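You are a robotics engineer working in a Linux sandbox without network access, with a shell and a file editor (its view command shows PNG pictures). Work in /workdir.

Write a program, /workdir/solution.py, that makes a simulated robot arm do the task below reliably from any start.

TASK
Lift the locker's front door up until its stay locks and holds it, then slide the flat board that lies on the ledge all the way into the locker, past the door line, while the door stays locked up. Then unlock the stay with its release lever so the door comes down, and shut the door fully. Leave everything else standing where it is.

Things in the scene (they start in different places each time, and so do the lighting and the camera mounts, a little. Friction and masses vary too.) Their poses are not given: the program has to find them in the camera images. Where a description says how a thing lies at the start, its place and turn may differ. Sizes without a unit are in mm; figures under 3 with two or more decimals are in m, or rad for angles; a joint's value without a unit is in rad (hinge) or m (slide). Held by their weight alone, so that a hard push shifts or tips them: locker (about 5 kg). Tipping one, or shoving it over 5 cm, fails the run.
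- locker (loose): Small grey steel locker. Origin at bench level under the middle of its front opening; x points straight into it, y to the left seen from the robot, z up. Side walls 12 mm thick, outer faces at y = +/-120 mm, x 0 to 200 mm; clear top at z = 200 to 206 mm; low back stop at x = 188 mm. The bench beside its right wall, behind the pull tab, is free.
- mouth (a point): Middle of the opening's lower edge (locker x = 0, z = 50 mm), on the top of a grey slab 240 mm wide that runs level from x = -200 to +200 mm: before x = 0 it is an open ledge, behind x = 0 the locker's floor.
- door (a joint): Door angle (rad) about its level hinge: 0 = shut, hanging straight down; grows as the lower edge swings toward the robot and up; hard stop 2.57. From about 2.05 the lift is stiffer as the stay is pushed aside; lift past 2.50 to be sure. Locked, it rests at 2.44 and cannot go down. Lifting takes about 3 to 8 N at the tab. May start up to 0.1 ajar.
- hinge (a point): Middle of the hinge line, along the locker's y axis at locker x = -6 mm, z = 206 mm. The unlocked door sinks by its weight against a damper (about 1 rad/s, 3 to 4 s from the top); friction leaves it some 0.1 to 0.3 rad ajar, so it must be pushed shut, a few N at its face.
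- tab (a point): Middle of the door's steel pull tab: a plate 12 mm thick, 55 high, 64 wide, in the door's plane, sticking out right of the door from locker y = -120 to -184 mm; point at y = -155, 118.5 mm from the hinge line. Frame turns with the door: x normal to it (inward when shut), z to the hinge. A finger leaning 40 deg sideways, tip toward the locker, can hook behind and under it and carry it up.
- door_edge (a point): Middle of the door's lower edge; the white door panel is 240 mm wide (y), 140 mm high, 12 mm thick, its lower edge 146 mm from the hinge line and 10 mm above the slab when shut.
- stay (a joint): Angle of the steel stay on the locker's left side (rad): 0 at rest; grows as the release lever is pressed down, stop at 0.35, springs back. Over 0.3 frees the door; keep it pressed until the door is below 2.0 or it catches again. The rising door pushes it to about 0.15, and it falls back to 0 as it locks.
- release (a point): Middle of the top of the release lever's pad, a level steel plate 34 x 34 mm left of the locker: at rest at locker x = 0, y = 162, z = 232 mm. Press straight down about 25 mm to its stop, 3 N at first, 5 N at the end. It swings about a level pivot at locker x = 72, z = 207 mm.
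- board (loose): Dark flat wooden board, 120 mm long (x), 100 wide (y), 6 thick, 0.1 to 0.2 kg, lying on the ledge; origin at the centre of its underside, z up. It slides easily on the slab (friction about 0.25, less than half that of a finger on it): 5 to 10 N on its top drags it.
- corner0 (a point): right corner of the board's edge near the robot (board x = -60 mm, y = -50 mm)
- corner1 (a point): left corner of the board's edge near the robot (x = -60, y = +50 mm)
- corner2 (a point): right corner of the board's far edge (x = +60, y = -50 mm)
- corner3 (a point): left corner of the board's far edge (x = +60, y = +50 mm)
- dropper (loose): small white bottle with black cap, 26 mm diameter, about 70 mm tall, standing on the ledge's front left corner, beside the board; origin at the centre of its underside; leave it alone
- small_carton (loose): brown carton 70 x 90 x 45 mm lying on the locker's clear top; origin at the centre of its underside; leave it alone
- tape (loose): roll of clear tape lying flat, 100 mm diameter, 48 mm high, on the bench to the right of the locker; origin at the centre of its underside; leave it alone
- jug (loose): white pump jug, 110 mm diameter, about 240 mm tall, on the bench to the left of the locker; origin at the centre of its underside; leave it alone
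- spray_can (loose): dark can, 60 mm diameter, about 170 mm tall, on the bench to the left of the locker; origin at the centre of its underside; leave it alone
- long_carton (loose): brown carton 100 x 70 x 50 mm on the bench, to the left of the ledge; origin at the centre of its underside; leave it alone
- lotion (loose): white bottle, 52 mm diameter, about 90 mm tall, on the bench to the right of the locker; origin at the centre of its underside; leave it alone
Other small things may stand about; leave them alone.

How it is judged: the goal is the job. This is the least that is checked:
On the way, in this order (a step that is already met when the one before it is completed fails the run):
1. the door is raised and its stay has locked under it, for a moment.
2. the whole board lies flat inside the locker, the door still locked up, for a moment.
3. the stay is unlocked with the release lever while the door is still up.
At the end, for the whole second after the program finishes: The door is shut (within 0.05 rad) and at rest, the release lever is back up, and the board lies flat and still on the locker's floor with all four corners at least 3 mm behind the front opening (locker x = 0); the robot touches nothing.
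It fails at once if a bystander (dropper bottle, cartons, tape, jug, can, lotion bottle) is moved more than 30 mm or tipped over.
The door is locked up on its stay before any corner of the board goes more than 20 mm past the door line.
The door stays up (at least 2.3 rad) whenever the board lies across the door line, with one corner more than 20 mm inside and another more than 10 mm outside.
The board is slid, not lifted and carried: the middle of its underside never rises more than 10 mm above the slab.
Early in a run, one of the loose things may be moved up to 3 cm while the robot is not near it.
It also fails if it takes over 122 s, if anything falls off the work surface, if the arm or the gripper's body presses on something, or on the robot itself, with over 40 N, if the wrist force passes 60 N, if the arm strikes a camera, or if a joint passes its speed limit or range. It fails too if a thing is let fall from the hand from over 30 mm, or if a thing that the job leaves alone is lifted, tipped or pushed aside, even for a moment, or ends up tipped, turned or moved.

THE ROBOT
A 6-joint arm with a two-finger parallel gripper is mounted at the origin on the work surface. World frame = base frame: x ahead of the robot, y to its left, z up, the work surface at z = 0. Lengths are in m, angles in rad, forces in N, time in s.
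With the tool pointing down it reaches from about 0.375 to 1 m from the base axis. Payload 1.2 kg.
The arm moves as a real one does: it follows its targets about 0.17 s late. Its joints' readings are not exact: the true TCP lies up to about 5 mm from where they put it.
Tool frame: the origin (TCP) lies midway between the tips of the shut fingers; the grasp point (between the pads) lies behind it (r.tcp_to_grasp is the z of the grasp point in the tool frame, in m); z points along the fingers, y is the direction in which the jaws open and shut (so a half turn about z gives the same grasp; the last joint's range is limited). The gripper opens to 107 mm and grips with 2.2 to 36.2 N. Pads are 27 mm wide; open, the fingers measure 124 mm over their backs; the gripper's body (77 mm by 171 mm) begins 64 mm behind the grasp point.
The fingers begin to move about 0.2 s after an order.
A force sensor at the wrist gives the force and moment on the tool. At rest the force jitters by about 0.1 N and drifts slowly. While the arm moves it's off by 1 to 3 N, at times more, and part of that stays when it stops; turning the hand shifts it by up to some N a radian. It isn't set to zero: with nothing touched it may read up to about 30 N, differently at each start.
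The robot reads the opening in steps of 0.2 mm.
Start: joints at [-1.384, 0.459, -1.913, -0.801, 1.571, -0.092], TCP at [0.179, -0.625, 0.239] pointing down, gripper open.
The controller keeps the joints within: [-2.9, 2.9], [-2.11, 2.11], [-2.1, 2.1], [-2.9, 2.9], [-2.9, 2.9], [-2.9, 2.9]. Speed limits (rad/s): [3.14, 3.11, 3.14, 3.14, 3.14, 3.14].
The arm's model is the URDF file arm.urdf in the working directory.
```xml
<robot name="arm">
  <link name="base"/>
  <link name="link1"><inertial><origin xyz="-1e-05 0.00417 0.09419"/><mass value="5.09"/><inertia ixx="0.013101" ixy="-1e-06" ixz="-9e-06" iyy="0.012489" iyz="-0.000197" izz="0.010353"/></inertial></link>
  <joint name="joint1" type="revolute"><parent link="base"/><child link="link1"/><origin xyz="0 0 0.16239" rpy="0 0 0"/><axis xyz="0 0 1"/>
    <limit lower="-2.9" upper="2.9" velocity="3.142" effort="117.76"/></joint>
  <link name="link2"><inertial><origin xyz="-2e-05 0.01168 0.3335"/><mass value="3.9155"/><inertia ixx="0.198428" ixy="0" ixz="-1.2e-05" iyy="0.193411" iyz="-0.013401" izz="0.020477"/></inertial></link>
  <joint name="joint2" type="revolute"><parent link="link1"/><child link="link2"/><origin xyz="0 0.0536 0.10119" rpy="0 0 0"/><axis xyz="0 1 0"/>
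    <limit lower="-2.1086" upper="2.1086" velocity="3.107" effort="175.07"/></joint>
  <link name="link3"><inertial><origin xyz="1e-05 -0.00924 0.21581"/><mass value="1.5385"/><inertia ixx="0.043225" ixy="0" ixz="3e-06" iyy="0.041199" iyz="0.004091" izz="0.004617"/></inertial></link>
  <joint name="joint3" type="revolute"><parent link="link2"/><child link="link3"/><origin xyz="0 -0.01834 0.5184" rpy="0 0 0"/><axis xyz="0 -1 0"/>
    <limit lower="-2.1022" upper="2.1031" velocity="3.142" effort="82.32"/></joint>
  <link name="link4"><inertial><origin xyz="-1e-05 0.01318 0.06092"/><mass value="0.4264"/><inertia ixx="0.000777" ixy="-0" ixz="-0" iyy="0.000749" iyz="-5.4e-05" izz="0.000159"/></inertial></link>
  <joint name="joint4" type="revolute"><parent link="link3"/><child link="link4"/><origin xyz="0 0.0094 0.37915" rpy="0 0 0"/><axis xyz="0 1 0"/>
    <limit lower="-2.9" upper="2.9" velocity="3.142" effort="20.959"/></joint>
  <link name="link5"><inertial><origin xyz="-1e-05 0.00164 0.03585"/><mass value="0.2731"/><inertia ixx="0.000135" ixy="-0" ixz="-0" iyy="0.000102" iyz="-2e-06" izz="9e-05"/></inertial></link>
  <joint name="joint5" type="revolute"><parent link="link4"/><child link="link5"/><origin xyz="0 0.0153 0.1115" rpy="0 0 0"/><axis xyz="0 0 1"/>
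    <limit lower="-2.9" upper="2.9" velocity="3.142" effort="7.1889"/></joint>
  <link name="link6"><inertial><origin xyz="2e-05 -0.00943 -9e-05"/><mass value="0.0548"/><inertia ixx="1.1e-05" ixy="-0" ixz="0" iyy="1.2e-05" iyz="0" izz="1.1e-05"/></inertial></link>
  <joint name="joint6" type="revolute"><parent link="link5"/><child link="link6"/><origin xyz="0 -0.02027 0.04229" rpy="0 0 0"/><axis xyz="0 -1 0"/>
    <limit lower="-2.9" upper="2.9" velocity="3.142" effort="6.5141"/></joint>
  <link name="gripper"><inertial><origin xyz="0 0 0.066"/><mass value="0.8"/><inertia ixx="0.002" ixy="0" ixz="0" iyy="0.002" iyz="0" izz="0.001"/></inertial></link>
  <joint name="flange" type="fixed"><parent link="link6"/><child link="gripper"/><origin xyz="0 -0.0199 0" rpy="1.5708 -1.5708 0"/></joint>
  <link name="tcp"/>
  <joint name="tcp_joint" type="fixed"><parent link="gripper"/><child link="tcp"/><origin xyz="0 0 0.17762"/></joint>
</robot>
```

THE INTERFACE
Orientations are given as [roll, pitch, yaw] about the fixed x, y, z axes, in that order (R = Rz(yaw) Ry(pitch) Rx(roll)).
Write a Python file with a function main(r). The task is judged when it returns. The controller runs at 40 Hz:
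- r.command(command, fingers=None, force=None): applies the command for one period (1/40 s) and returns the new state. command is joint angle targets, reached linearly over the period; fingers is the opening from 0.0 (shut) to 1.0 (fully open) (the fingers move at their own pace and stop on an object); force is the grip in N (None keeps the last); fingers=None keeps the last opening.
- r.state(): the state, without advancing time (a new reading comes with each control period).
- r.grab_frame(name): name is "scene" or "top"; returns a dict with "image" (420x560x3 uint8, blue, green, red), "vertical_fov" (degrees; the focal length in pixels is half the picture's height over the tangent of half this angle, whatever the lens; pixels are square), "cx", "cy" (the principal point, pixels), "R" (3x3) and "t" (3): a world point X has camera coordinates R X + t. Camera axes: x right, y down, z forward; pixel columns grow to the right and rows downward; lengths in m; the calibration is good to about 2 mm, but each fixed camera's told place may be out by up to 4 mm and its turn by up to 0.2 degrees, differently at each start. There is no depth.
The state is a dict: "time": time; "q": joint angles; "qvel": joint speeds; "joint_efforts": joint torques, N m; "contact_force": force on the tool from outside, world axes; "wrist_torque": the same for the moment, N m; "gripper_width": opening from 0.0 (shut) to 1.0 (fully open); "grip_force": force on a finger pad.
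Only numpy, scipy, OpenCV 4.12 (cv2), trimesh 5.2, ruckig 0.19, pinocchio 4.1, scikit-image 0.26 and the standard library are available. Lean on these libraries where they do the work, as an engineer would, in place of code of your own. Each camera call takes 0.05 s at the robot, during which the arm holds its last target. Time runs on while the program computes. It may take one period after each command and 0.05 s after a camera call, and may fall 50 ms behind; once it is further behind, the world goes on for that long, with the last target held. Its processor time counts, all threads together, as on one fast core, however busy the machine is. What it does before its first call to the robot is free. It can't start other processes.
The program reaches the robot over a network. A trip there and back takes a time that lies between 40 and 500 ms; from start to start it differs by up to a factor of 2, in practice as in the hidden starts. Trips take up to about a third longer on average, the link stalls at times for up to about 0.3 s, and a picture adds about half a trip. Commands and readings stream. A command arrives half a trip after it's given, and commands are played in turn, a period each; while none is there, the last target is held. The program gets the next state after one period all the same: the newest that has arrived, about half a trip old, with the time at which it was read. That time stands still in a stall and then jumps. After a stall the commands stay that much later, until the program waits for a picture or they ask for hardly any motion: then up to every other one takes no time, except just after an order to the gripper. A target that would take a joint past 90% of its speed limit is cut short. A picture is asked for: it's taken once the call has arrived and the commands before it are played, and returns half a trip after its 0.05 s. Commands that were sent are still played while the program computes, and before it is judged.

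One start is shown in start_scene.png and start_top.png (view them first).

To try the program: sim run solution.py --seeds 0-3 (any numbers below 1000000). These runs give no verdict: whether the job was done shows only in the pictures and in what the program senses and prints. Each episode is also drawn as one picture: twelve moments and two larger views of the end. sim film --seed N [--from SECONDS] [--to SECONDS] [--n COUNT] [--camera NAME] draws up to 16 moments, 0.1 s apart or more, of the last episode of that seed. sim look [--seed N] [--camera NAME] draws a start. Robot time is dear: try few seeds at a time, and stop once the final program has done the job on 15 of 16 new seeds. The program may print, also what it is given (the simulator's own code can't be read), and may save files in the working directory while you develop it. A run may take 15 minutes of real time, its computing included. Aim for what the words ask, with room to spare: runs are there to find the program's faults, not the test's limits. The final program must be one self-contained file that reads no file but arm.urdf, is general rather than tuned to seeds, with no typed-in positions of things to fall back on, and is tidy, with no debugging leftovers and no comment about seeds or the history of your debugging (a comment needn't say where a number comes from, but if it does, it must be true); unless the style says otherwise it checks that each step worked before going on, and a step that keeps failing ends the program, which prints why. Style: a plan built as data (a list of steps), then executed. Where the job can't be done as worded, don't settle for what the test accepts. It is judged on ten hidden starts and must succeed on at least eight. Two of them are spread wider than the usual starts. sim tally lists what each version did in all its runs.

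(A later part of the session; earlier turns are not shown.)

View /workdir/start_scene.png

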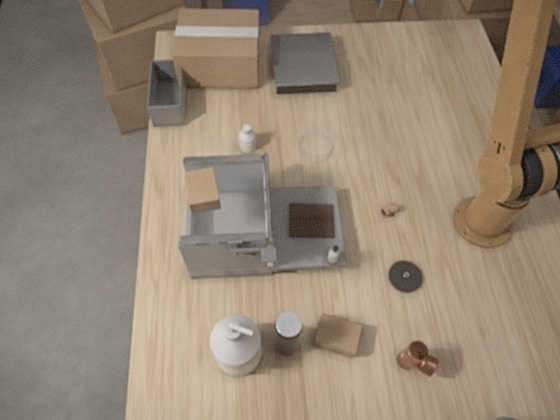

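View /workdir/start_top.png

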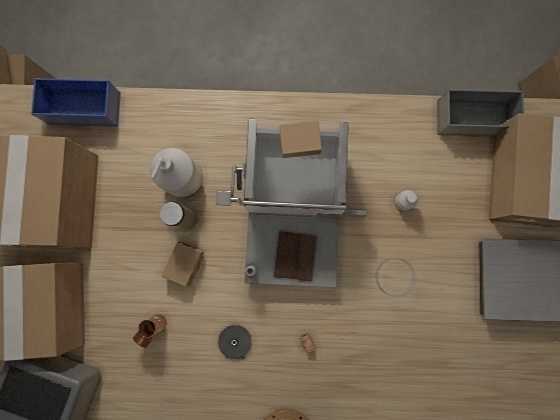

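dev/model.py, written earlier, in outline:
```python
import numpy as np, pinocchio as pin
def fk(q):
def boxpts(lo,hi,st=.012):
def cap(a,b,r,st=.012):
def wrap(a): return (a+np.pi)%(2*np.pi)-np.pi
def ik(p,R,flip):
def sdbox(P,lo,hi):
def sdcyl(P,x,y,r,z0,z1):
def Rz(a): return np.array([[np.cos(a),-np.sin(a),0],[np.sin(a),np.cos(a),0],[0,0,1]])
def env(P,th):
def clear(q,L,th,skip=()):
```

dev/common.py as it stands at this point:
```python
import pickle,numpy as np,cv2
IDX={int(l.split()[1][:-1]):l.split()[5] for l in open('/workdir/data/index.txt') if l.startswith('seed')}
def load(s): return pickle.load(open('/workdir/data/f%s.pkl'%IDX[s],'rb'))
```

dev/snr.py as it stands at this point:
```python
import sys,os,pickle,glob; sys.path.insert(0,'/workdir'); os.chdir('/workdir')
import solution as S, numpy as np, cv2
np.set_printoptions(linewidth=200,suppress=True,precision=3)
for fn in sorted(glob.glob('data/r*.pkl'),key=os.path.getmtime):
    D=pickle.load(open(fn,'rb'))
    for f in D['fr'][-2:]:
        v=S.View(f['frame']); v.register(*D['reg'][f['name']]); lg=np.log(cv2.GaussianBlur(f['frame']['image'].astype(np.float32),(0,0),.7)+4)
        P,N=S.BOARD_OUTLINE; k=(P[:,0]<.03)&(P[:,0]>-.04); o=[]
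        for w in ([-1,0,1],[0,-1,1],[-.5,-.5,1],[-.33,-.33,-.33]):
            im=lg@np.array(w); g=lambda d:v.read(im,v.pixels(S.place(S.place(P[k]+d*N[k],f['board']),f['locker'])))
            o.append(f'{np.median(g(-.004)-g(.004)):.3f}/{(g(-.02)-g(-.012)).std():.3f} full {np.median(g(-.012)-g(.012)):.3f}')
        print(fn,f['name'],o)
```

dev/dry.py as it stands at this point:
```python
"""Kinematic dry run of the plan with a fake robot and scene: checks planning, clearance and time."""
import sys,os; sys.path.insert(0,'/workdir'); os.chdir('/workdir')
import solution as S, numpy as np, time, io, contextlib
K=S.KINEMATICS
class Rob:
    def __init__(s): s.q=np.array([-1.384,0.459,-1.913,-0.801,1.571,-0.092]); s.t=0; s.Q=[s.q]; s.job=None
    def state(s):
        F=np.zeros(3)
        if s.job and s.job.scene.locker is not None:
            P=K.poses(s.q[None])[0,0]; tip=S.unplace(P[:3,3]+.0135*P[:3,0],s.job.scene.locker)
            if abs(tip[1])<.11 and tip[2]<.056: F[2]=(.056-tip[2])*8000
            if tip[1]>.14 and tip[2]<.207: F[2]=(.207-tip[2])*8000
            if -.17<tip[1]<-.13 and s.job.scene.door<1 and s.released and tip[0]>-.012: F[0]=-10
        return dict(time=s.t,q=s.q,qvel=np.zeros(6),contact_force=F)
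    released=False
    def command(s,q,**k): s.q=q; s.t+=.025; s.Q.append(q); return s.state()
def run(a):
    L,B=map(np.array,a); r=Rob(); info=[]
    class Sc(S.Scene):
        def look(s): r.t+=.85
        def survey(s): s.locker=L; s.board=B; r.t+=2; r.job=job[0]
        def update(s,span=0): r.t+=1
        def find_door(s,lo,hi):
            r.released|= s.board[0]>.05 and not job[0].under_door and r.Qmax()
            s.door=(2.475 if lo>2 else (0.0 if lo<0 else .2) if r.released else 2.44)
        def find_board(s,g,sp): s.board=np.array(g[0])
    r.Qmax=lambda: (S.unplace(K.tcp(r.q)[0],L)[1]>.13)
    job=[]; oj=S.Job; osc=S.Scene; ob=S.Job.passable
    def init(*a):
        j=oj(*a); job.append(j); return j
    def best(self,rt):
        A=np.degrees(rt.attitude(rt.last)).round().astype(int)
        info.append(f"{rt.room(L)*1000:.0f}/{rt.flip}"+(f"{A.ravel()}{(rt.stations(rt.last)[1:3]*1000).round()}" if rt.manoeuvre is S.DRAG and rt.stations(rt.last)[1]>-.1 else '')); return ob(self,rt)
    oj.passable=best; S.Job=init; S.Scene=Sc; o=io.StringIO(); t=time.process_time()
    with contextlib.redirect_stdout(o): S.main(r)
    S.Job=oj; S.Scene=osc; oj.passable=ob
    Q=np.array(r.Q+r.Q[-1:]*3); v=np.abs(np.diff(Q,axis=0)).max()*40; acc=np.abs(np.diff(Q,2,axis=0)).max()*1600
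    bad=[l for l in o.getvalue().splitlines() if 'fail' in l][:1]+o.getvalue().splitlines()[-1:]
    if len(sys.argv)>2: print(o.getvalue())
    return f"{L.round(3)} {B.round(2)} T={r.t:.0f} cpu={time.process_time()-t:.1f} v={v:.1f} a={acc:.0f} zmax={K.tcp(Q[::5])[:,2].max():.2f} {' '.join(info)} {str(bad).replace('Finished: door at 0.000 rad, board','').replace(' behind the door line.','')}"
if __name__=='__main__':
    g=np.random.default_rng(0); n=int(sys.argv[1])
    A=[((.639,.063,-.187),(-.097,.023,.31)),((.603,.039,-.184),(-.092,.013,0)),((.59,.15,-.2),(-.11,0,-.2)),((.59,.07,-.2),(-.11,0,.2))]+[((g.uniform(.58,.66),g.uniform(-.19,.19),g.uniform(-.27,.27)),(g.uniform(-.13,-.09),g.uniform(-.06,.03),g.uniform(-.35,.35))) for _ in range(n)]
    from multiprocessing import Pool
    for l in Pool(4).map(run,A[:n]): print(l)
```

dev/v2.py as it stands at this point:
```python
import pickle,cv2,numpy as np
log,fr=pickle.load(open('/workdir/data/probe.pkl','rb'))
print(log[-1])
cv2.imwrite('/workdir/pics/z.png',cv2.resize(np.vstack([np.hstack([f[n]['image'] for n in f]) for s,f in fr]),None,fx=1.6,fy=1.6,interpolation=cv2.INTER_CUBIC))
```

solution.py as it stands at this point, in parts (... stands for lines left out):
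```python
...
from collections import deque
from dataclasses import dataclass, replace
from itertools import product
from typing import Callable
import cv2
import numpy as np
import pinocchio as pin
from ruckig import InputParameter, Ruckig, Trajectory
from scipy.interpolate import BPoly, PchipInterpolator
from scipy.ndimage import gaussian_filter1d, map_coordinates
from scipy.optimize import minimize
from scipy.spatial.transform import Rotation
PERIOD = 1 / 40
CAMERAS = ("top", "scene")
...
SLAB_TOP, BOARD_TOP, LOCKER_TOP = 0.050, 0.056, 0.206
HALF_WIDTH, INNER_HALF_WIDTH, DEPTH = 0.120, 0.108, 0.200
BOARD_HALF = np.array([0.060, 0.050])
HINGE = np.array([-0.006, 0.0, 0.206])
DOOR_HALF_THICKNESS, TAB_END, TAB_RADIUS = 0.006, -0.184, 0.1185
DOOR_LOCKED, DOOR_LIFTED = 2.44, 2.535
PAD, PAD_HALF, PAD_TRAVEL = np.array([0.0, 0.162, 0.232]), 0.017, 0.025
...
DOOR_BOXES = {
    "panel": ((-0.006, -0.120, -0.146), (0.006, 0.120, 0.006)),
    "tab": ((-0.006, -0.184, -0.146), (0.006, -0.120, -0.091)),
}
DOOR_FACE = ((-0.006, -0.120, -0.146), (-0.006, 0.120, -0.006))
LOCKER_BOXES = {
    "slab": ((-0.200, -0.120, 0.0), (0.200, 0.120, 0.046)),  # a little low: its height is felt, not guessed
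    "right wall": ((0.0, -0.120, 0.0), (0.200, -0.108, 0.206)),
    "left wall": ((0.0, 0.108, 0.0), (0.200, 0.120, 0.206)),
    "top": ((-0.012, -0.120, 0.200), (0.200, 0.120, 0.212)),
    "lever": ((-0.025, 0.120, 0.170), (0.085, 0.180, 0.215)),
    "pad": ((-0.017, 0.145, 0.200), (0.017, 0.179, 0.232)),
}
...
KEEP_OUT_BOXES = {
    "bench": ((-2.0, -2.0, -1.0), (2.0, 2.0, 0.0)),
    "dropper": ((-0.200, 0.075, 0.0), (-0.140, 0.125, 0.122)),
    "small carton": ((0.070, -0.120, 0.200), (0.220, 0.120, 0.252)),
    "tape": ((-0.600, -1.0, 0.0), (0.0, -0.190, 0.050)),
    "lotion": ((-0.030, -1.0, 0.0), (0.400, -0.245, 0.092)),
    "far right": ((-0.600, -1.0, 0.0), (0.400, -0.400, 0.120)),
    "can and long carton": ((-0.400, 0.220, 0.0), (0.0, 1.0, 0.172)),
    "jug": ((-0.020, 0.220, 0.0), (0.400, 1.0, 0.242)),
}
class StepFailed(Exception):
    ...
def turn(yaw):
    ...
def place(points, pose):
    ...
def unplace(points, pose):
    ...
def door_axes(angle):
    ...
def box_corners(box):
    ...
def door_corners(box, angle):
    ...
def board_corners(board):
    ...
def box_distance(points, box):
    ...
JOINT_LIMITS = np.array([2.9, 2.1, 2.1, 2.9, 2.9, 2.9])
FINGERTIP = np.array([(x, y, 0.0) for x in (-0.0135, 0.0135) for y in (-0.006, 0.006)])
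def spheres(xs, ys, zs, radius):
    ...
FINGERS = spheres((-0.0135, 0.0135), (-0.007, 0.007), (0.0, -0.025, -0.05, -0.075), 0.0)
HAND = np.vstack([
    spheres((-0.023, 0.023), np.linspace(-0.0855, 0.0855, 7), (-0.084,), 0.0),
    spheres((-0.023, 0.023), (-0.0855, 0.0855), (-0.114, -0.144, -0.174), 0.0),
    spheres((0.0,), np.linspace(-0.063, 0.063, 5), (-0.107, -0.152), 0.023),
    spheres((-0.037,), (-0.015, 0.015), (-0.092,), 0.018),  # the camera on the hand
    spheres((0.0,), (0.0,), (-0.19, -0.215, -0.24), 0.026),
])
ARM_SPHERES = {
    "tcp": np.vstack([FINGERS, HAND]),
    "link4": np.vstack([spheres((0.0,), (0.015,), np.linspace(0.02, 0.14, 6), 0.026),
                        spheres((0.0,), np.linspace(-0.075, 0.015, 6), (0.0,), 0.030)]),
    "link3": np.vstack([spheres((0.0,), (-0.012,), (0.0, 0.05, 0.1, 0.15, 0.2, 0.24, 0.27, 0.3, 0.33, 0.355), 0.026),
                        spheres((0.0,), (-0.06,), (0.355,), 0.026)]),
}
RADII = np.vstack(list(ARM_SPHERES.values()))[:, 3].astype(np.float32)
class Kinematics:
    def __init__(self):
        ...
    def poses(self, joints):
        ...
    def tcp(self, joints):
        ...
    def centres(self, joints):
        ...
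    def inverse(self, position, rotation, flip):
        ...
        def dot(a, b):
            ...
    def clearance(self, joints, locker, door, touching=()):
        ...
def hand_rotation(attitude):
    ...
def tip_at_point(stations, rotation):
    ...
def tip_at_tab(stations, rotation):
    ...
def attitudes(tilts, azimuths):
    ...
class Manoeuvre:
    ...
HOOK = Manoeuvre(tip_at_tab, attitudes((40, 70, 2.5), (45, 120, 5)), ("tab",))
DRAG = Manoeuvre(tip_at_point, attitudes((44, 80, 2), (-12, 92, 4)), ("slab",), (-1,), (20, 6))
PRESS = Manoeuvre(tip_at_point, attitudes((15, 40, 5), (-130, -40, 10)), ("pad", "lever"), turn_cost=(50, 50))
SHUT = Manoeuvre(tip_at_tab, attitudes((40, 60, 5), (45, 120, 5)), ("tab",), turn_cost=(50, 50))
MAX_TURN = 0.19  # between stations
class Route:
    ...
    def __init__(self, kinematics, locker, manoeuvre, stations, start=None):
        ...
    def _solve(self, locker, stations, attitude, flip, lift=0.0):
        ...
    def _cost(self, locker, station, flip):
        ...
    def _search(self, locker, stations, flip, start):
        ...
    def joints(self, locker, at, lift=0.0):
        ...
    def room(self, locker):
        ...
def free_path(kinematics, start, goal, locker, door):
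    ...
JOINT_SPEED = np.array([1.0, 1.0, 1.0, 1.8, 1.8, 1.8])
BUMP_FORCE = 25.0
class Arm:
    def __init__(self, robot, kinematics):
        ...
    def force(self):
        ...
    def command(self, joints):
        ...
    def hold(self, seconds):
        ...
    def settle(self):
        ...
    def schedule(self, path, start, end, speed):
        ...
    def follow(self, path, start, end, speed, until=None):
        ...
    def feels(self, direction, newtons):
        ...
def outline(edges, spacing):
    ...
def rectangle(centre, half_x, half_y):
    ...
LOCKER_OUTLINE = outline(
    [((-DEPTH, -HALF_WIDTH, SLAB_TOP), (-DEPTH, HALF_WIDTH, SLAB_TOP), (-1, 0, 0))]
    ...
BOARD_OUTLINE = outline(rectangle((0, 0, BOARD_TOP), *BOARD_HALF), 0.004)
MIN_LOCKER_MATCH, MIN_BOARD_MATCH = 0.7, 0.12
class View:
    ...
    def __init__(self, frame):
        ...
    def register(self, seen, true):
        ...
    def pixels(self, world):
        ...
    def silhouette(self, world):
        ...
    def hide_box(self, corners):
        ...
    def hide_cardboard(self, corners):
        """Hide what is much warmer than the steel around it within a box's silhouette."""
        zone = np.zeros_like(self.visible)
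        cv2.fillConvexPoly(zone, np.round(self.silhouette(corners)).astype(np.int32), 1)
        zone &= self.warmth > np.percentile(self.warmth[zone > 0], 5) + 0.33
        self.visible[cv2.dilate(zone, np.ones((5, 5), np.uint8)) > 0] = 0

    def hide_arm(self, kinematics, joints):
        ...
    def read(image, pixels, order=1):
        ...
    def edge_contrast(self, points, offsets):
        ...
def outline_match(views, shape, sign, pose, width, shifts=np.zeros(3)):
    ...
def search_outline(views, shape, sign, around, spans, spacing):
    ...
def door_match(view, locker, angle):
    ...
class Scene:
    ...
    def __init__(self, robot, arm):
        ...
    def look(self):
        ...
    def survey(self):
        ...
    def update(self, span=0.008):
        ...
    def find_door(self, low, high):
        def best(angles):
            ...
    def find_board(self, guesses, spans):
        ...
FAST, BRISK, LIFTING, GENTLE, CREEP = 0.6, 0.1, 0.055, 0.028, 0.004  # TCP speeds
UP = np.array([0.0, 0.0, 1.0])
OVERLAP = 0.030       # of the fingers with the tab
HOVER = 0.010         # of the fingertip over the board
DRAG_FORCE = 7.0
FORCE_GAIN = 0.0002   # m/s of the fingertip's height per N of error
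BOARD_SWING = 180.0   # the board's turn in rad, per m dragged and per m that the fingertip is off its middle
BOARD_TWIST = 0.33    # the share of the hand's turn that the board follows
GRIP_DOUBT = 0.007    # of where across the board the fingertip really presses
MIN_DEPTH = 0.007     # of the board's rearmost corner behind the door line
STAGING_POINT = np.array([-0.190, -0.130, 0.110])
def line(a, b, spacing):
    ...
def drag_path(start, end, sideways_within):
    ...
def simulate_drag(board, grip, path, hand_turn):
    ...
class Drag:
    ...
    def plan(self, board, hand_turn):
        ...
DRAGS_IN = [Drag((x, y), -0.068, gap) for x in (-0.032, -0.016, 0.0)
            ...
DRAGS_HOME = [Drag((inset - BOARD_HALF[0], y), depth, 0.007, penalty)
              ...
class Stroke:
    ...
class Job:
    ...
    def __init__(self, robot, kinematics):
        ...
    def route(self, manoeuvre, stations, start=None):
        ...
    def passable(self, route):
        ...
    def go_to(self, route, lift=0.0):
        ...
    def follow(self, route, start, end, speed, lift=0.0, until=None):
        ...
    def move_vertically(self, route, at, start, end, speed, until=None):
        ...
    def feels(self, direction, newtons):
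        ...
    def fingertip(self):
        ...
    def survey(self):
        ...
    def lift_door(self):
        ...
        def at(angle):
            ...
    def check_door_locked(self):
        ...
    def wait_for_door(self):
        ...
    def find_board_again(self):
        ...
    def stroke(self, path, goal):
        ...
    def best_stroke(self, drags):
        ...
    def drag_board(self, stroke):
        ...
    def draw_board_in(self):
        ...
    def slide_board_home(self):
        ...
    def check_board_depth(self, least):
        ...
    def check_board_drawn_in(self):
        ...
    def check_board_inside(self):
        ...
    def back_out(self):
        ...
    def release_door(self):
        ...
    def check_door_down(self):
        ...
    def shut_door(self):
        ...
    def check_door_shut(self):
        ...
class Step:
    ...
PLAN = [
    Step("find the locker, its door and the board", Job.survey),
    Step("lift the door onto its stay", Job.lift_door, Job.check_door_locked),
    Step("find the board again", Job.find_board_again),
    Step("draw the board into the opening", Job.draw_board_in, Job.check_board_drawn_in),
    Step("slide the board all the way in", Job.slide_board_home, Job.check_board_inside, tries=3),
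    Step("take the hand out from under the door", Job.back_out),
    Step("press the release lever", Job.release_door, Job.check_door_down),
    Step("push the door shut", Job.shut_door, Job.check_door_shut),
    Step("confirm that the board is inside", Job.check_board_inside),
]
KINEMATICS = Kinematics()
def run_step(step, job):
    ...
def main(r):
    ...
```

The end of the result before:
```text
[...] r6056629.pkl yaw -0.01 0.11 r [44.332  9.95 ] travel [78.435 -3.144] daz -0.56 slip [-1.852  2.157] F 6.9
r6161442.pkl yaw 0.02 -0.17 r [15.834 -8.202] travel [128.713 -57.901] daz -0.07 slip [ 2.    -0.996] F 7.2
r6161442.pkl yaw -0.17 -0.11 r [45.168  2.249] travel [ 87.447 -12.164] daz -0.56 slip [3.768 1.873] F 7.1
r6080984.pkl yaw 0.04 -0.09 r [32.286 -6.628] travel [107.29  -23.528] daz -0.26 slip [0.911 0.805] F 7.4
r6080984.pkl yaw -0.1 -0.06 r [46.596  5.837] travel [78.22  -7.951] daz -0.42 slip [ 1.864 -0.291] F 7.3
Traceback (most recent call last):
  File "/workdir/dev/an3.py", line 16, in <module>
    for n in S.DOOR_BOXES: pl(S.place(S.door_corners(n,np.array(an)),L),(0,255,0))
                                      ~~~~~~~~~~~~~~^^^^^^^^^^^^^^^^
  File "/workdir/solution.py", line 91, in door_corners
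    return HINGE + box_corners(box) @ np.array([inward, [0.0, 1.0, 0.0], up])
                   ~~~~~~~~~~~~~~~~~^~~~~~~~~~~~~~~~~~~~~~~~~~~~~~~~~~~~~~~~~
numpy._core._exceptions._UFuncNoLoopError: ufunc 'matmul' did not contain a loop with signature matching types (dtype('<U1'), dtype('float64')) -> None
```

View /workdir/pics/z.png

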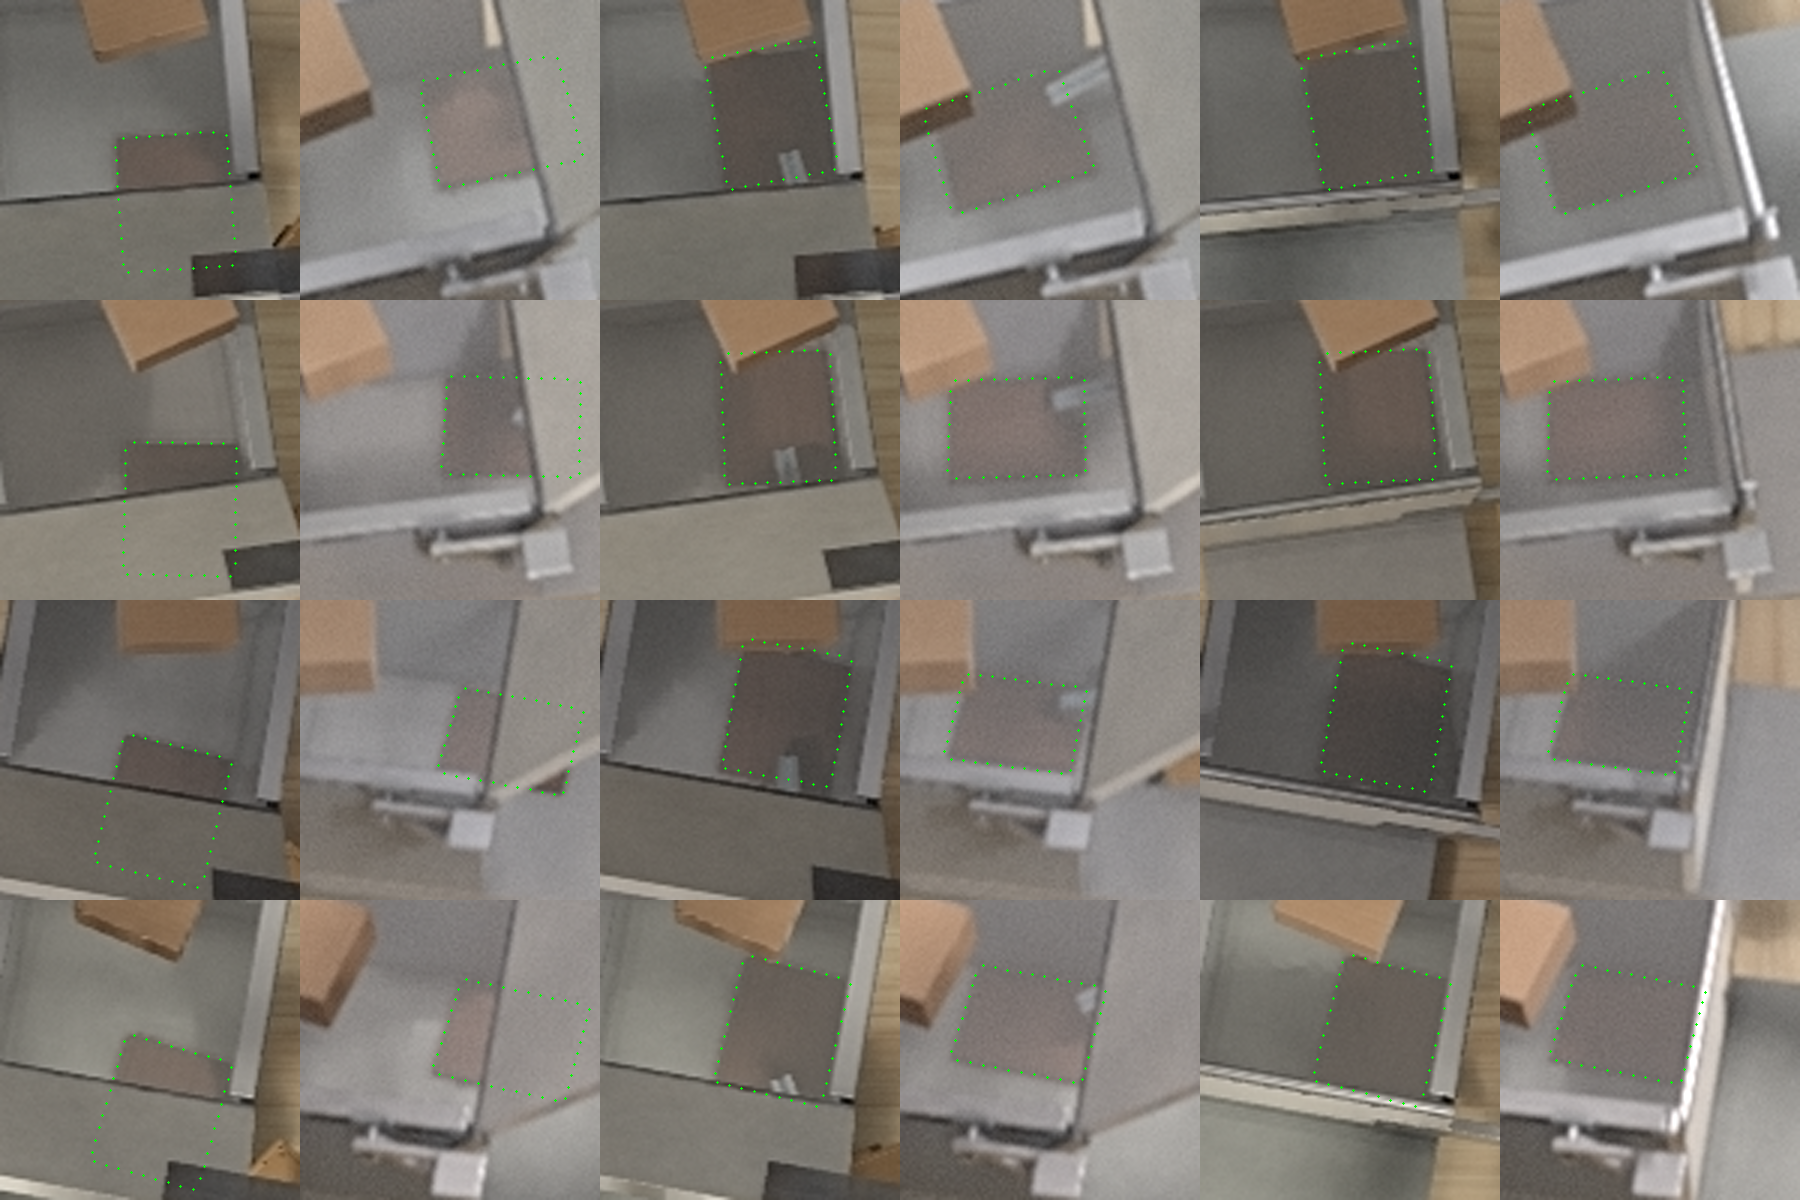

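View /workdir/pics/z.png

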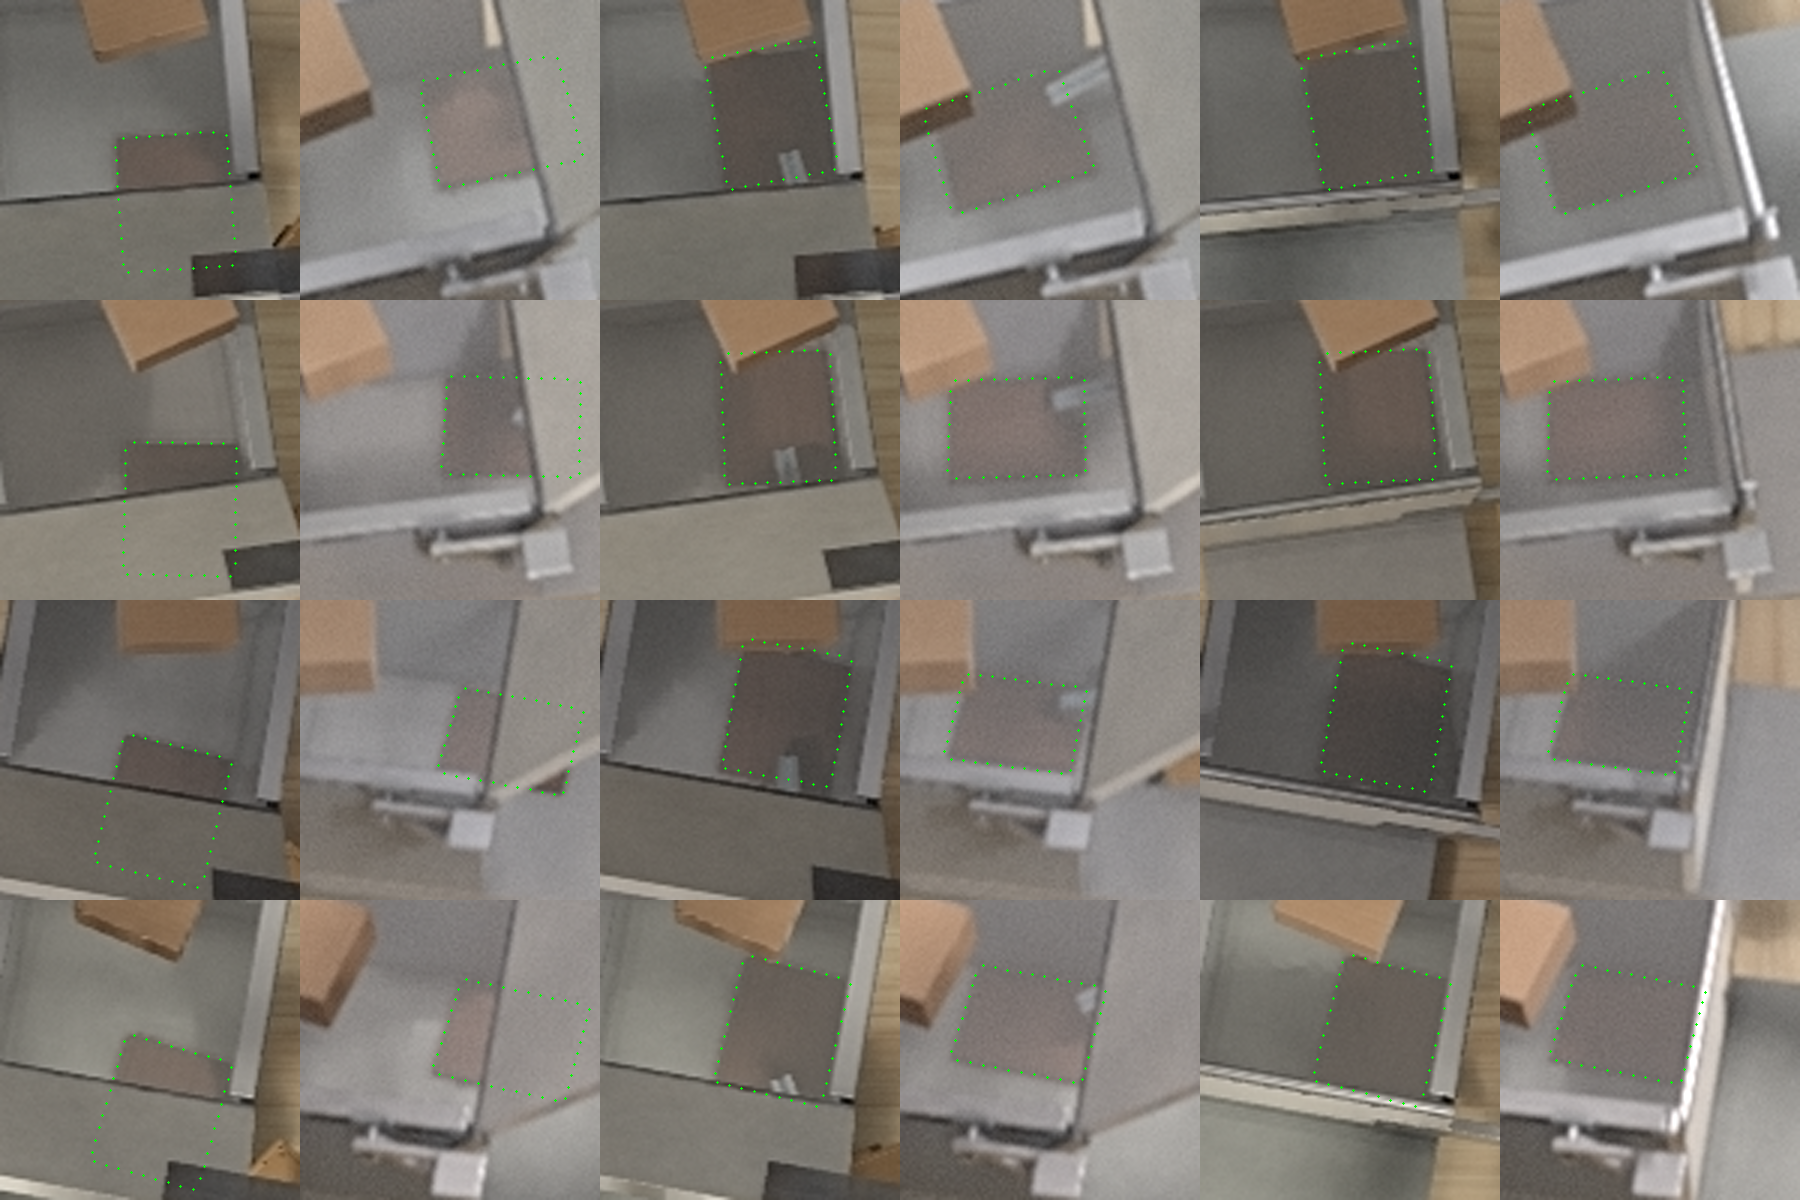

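```bash
cd /workdir; cat > dev/an4.py <<'E'
import sys,os,pickle,glob; sys.path.insert(0,'/workdir'); os.chdir('/workdir')
import solution as S, numpy as np
K=S.KINEMATICS; rng=np.random.default_rng(0)
for fn in sorted(glob.glob('data/r*.pkl'),key=os.path.getmtime):
    D=pickle.load(open(fn,'rb')); fr=D['fr']; o=''
    for i in range(2,len(fr),2):
        nxt=fr[min(i+2,len(fr)-1)]
        if nxt['board'][0]<.06 or fr[i]['board'][0]<.06: continue
        class A: kinematics=K; target=fr[i]['q']
        class R:
            def grab_frame(n): return fr[i+(n=='scene')]['frame']
        sc=S.Scene(R,A); sc.registration=D['reg']; sc.locker=nxt['locker']; sc.door=nxt['door'] if i+2<len(fr) else 0.0; sc.look(); x=[]
        for k in range(3):
            sc.find_board([nxt['board']+rng.uniform(-1,1,3)*[.008,.008,.1]],(.03,.03,.5)); x.append(round(S.board_corners(sc.board)[:,0].min()*1000))
        o+=f' d{sc.door:.1f}{x}'
    print(fn[5:],o)
E
python3 dev/an4.py; sed -i 's/np.ones((5, 5), np.uint8)/np.ones((9, 9), np.uint8)/' solution.py; echo; python3 dev/an4.py
```

```text
r5892538.pkl  d2.5[12, 12, 12] d0.2[12, 12, 12] d0.0[12, 12, 12]
r6102388.pkl  d2.4[30, 31, 30] d0.2[28, 29, 30] d0.0[29, 29, 29] d0.0[29, 29, 29]
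r5964725.pkl  d2.4[15, 15, 15] d0.2[27, 28, 19] d-0.0[18, 18, 18] d0.0[18, 18, 18]
r6123706.pkl  d2.4[15, 15, 15] d0.2[15, 15, 15] d-0.0[14, 14, 14] d0.0[14, 14, 14]
r5990668.pkl  d2.4[0, -1, 0] d2.4[16, 17, 16] d0.2[33, 36, 33] d0.0[18, 18, 18] d0.0[19, 19, 19]
r6069633.pkl  d2.4[4, 4, 3] d2.4[21, 21, 21] d0.1[23, 23, 23] d0.0[22, 22, 22] d0.0[22, 22, 22]
r6144023.pkl  d2.4[6, 7, 7] d2.4[14, 14, 14] d0.2[13, 13, 12] d-0.0[13, 13, 13] d0.0[13, 13, 13]
r5835140.pkl  d2.4[30, 30, 30] d0.2[76, 59, 28] d0.0[26, 26, 26] d0.0[25, 27, 26]
r6056629.pkl  d2.5[19, 19, 15] d0.2[15, 18, 18] d-0.0[20, 20, 19] d0.0[15, 18, 16]
r6161442.pkl  d2.4[15, 14, 14] d0.2[31, 39, 31] d0.0[15, 15, 14] d0.0[15, 15, 15]
r6080984.pkl  d2.4[12, 12, 12] d0.2[14, 14, 14] d-0.0[13, 13, 13] d0.0[12, 12, 12]

r5892538.pkl  d2.5[12, 12, 12] d0.2[12, 11, 12] d0.0[12, 12, 12]
r6102388.pkl  d2.4[30, 30, 30] d0.2[28, 28, 28] d0.0[27, 28, 28] d0.0[28, 28, 28]
r5964725.pkl  d2.4[15, 15, 15] d0.2[22, 21, 22] d-0.0[19, 22, 20] d0.0[21, 20, 22]
r6123706.pkl  d2.4[15, 15, 15] d0.2[16, 14, 19] d-0.0[14, 14, 14] d0.0[14, 14, 14]
r5990668.pkl  d2.4[-1, -1, -1] d2.4[18, 18, 18] d0.2[21, 37, 21] d0.0[18, 18, 19] d0.0[18, 18, 18]
r6069633.pkl  d2.4[3, 4, 3] d2.4[21, 21, 21] d0.1[23, 23, 23] d0.0[22, 23, 22] d0.0[22, 23, 22]
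r6144023.pkl  d2.4[6, 6, 6] d2.4[14, 14, 14] d0.2[13, 13, 13] d-0.0[13, 13, 13] d0.0[13, 13, 13]
r5835140.pkl  d2.4[29, 28, 28] d0.2[25, 25, 26] d0.0[27, 25, 25] d0.0[24, 27, 24]
r6056629.pkl  d2.5[14, 15, 16] d0.2[18, 16, 18] d-0.0[15, 13, 13] d0.0[15, 13, 13]
r6161442.pkl  d2.4[17, 15, 15] d0.2[35, 36, 31] d0.0[16, 16, 16] d0.0[17, 18, 15]
r6080984.pkl  d2.4[12, 11, 11] d0.2[12, 12, 12] d-0.0[12, 12, 12] d0.0[12, 12, 12]
```

```bash
cd /workdir; sed -i 's/np.ones((9, 9), np.uint8)/np.ones((7, 7), np.uint8)/' solution.py; sim tally; python3 - <<'E'
d=open('dev/dry.py').read()
d=d.replace("    if len(sys.argv)>2:","""    import model as MM
    up=cl=1e9
    for q in Q[::6]:
        Sx=MM.spheres(q); H=np.vstack([Sx[k] for k in ('finger','body','cam','wrist','l4')]); U=np.vstack([Sx['upper'],MM.cap((0,0,0),(0,0,.3),.09,.05)])
        up=min(up,(np.linalg.norm(H[:,None,:3]-U[None,:,:3],axis=2)-H[:,3:]-U[:,3]).min())
        A=np.vstack([H,Sx['j4'],Sx['fore']])
        cl=min(cl,*[(MM.sdbox(A[:,:3],*b)-A[:,3]).min() for b in (((.6,-.9,0),(.88,-.565,.19)),((.83,-.62,0),(.96,-.42,.11)),((.38,-.8,0),(.61,-.49,.09)))])
    info.append(f'UP{up*1000:.0f} CL{cl*1000:.0f}')
    if len(sys.argv)>2:""")
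d=d.replace("    from multiprocessing","    if os.environ.get('C'): A=[((x,y,a),(-.11,-.01,0)) for x in (.575,.665) for y in (-.22,-.15,.2) for a in (-.3,0,.3)]\n    from multiprocessing")
open('dev/dry.py','w').write(d)
E
C=1 OMP_NUM_THREADS=1 python3 dev/dry.py 18 | cut -c1-260
python3 - <<'E'
import sys; sys.path.insert(0,'/workdir/dev'); sys.path.insert(0,'/workdir')
from common import *; import solution as S
ims=[]
for s in (1,10):
  for n in ('top','scene'):
    f=load(s)[n][0]; v=S.View(f); im=f['image'].copy()
    for b in (((.6,-.9,0),(.88,-.565,.19)),((.83,-.62,0),(.96,-.42,.11)),((.38,-.8,0),(.61,-.49,.09))):
        C=S.box_corners(b)
        for X in (C,C[1::2]): cv2.polylines(im,[v.silhouette(X).astype(np.int32)],True,(0,255,0))
    ims.append(im)
cv2.imwrite('/workdir/pics/z.png',np.vstack([np.hstack(ims[:2]),np.hstack(ims[2:])]))
E
```

View /workdir/pics/z.png

```text
version 1, dev/grab.py: 1 runs, on seeds 0; peak wrist force 0 N, highest fall 0 mm, largest shift of a thing to be left alone 0 mm
version 2, dev/grab.py: 16 runs, on seeds 0-15; peak wrist force 0 N, highest fall 0 mm, largest shift of a thing to be left alone 0 mm
version 3, dev/probe.py: 1 runs, on seeds 0; peak wrist force 1 N, highest fall 0 mm, largest shift of a thing to be left alone 0 mm
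version 4, dev/rec.py: 11 runs, on seeds 0,3-11,15; peak wrist force 18 N, highest fall 0 mm, largest shift of a thing to be left alone 1 mm
The program as it stands hasn't run.
[ 0.575 -0.22  -0.3  ] [-0.11 -0.01  0.  ] T=80 cpu=3.2 v=1.8 a=14 zmax=0.52 24/1 25/1 26/-1[72 44][-30. -28.] 19/-1[76  4][ 38. -61.] 19/-1 23/1 26/1 UP155 CL8 [' 19 mm']
[ 0.575 -0.22   0.   ] [-0.11 -0.01  0.  ] T=80 cpu=2.7 v=1.8 a=17 zmax=0.55 24/1 25/1 34/-1[62 32][-30. -28.] 21/-1[76  4][ 38. -61.] 21/-1 23/1 26/1 UP172 CL-20 [' 19 mm']
[ 0.575 -0.22   0.3  ] [-0.11 -0.01  0.  ] T=81 cpu=2.4 v=1.8 a=16 zmax=0.43 24/1 25/1 30/-1[58 16][ -2. -44.] 22/-1[74  8][ 39. -41.] 22/-1 21/-1 26/1 UP179 CL-29 [' 19 mm']
[ 0.575 -0.15  -0.3  ] [-0.11 -0.01  0.  ] T=84 cpu=4.4 v=1.8 a=15 zmax=0.49 24/1 25/1 27/-1[72 44][-14. -44.] 13/-1[78 16][ 38. -51.] 13/-1 23/1 25/-1 UP133 CL64 [' 19 mm']
[ 0.575 -0.15   0.   ] [-0.11 -0.01  0.  ] T=80 cpu=2.7 v=1.8 a=15 zmax=0.52 24/1 25/1 30/-1[64 36][-30. -28.] 21/-1[76  0][ 38. -61.] 21/-1 23/1 26/1 UP161 CL21 [' 19 mm']
[ 0.575 -0.15   0.3  ] [-0.11 -0.01  0.  ] T=81 cpu=2.6 v=1.8 a=15 zmax=0.49 24/1 25/1 30/-1[62 20][ -2. -44.] 21/-1[76  8][ 39. -41.] 21/-1 21/-1 26/1 UP174 CL6 [' 19 mm']
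[ 0.575  0.2   -0.3  ] [-0.11 -0.01  0.  ] T=22 cpu=6.8 v=1.8 a=17 zmax=0.37 15/-1 25/-1 -inf/-1[ 44 -12][-18. -44.] -inf/-1[ 44 -12][-18. -44.] UP83 CL121 ['Try 1 of 2 to draw the board into the opening failed: the arm has no room for this.', 'Stopped: could 
[0.575 0.2   0.   ] [-0.11 -0.01  0.  ] T=83 cpu=5.6 v=1.8 a=14 zmax=0.52 20/1 20/1 20/-1[76 60][-31. -36.] 6/-1[80 40][ 27. -61.] 6/-1 23/1 26/-1 UP118 CL108 [' 16 mm']
[0.575 0.2   0.3  ] [-0.11 -0.01  0.  ] T=85 cpu=4.6 v=1.8 a=15 zmax=0.50 24/1 25/1 22/-1[74 48][-30. -28.] 11/-1[78 16][ 38. -61.] 13/-1 23/1 25/-1 UP142 CL108 [' 19 mm']
[ 0.665 -0.22  -0.3  ] [-0.11 -0.01  0.  ] T=79 cpu=3.2 v=1.8 a=19 zmax=0.46 24/1 25/1 31/-1[68 12][-30. -28.] 19/-1[76  0][ 38. -51.] 19/-1 23/1 26/1 UP224 CL-19 [' 19 mm']
[ 0.665 -0.22   0.   ] [-0.11 -0.01  0.  ] T=80 cpu=2.9 v=1.8 a=19 zmax=0.50 24/1 25/1 30/-1[64 36][-30. -28.] 21/-1[76  0][ 38. -61.] 21/-1 23/1 26/1 UP186 CL-31 [' 19 mm']
[ 0.665 -0.22   0.3  ] [-0.11 -0.01  0.  ] T=82 cpu=2.6 v=1.8 a=20 zmax=0.57 23/1 26/1 30/-1[60 20][ -2. -44.] 21/-1[76  8][ 39. -41.] 21/-1 23/1 26/1 UP201 CL-31 [' 19 mm']
[ 0.665 -0.15  -0.3  ] [-0.11 -0.01  0.  ] T=79 cpu=3.2 v=1.8 a=17 zmax=0.56 24/1 25/1 33/-1[68 12][-31. -36.] 19/-1[76  0][ 38. -51.] 19/-1 23/1 26/1 UP200 CL23 [' 19 mm']
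[ 0.665 -0.15   0.   ] [-0.11 -0.01  0.  ] T=80 cpu=3.1 v=1.8 a=18 zmax=0.58 24/1 25/1 28/-1[68 40][-30. -28.] 20/-1[76  0][ 38. -61.] 20/-1 23/1 26/1 UP184 CL11 [' 19 mm']
[ 0.665 -0.15   0.3  ] [-0.11 -0.01  0.  ] T=82 cpu=2.7 v=1.8 a=21 zmax=0.52 24/1 25/1 36/-1[60 28][-30. -28.] 20/-1[76  4][ 38. -51.] 21/-1 23/1 26/1 UP194 CL7 [' 19 mm']
[ 0.665  0.2   -0.3  ] [-0.11 -0.01  0.  ] T=81 cpu=5.1 v=1.8 a=17 zmax=0.66 16/-1 26/-1 24/-1[74  8][-31. -36.] 9/-1[80  8][ 25. -31.] 9/-1 23/1 26/-1 UP131 CL113 [' 9 mm']
[0.665 0.2   0.   ] [-0.11 -0.01  0.  ] T=81 cpu=3.4 v=1.8 a=15 zmax=0.43 24/1 24/1 30/-1[70 20][-31. -36.] 16/-1[78  8][ 38. -51.] 16/-1 23/1 24/-1 UP190 CL111 [' 19 mm']
[0.665 0.2   0.3  ] [-0.11 -0.01  0.  ] T=80 cpu=2.8 v=1.8 a=19 zmax=0.45 24/1 25/1 31/-1[68 12][-30. -28.] 19/-1[76  0][ 38. -51.] 19/-1 23/1 26/1 UP220 CL105 [' 19 mm']
```

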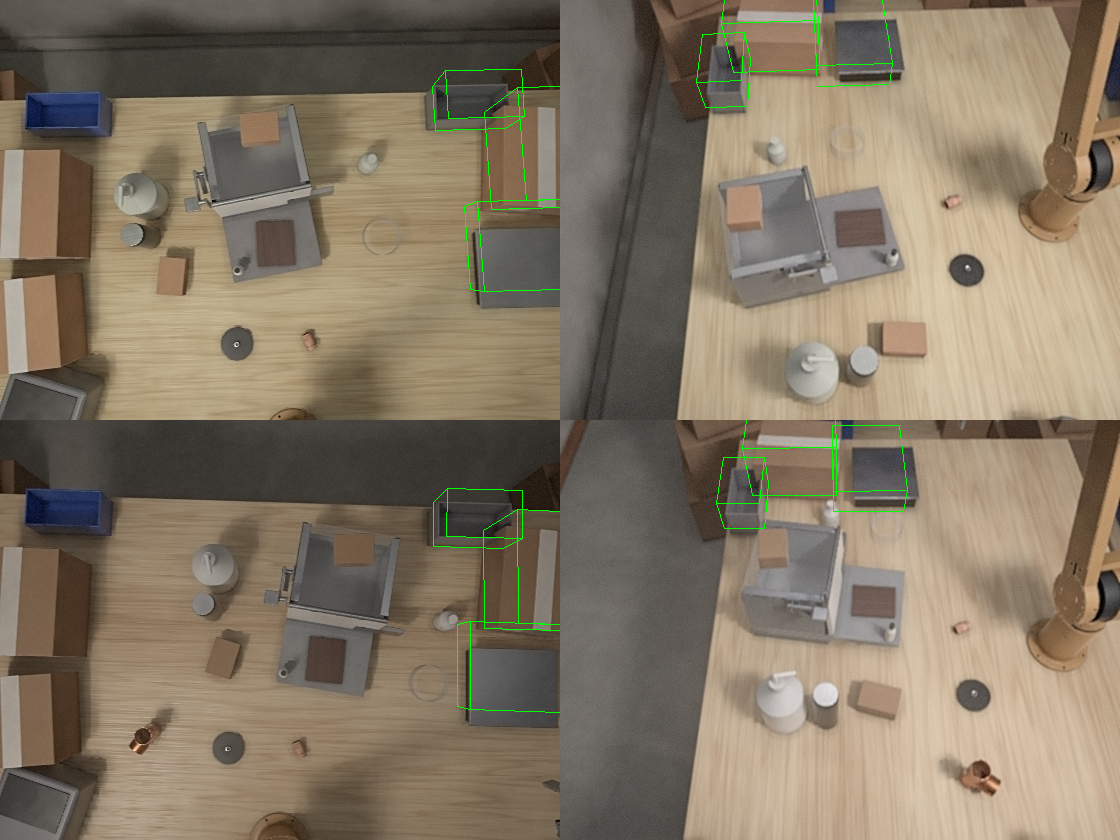

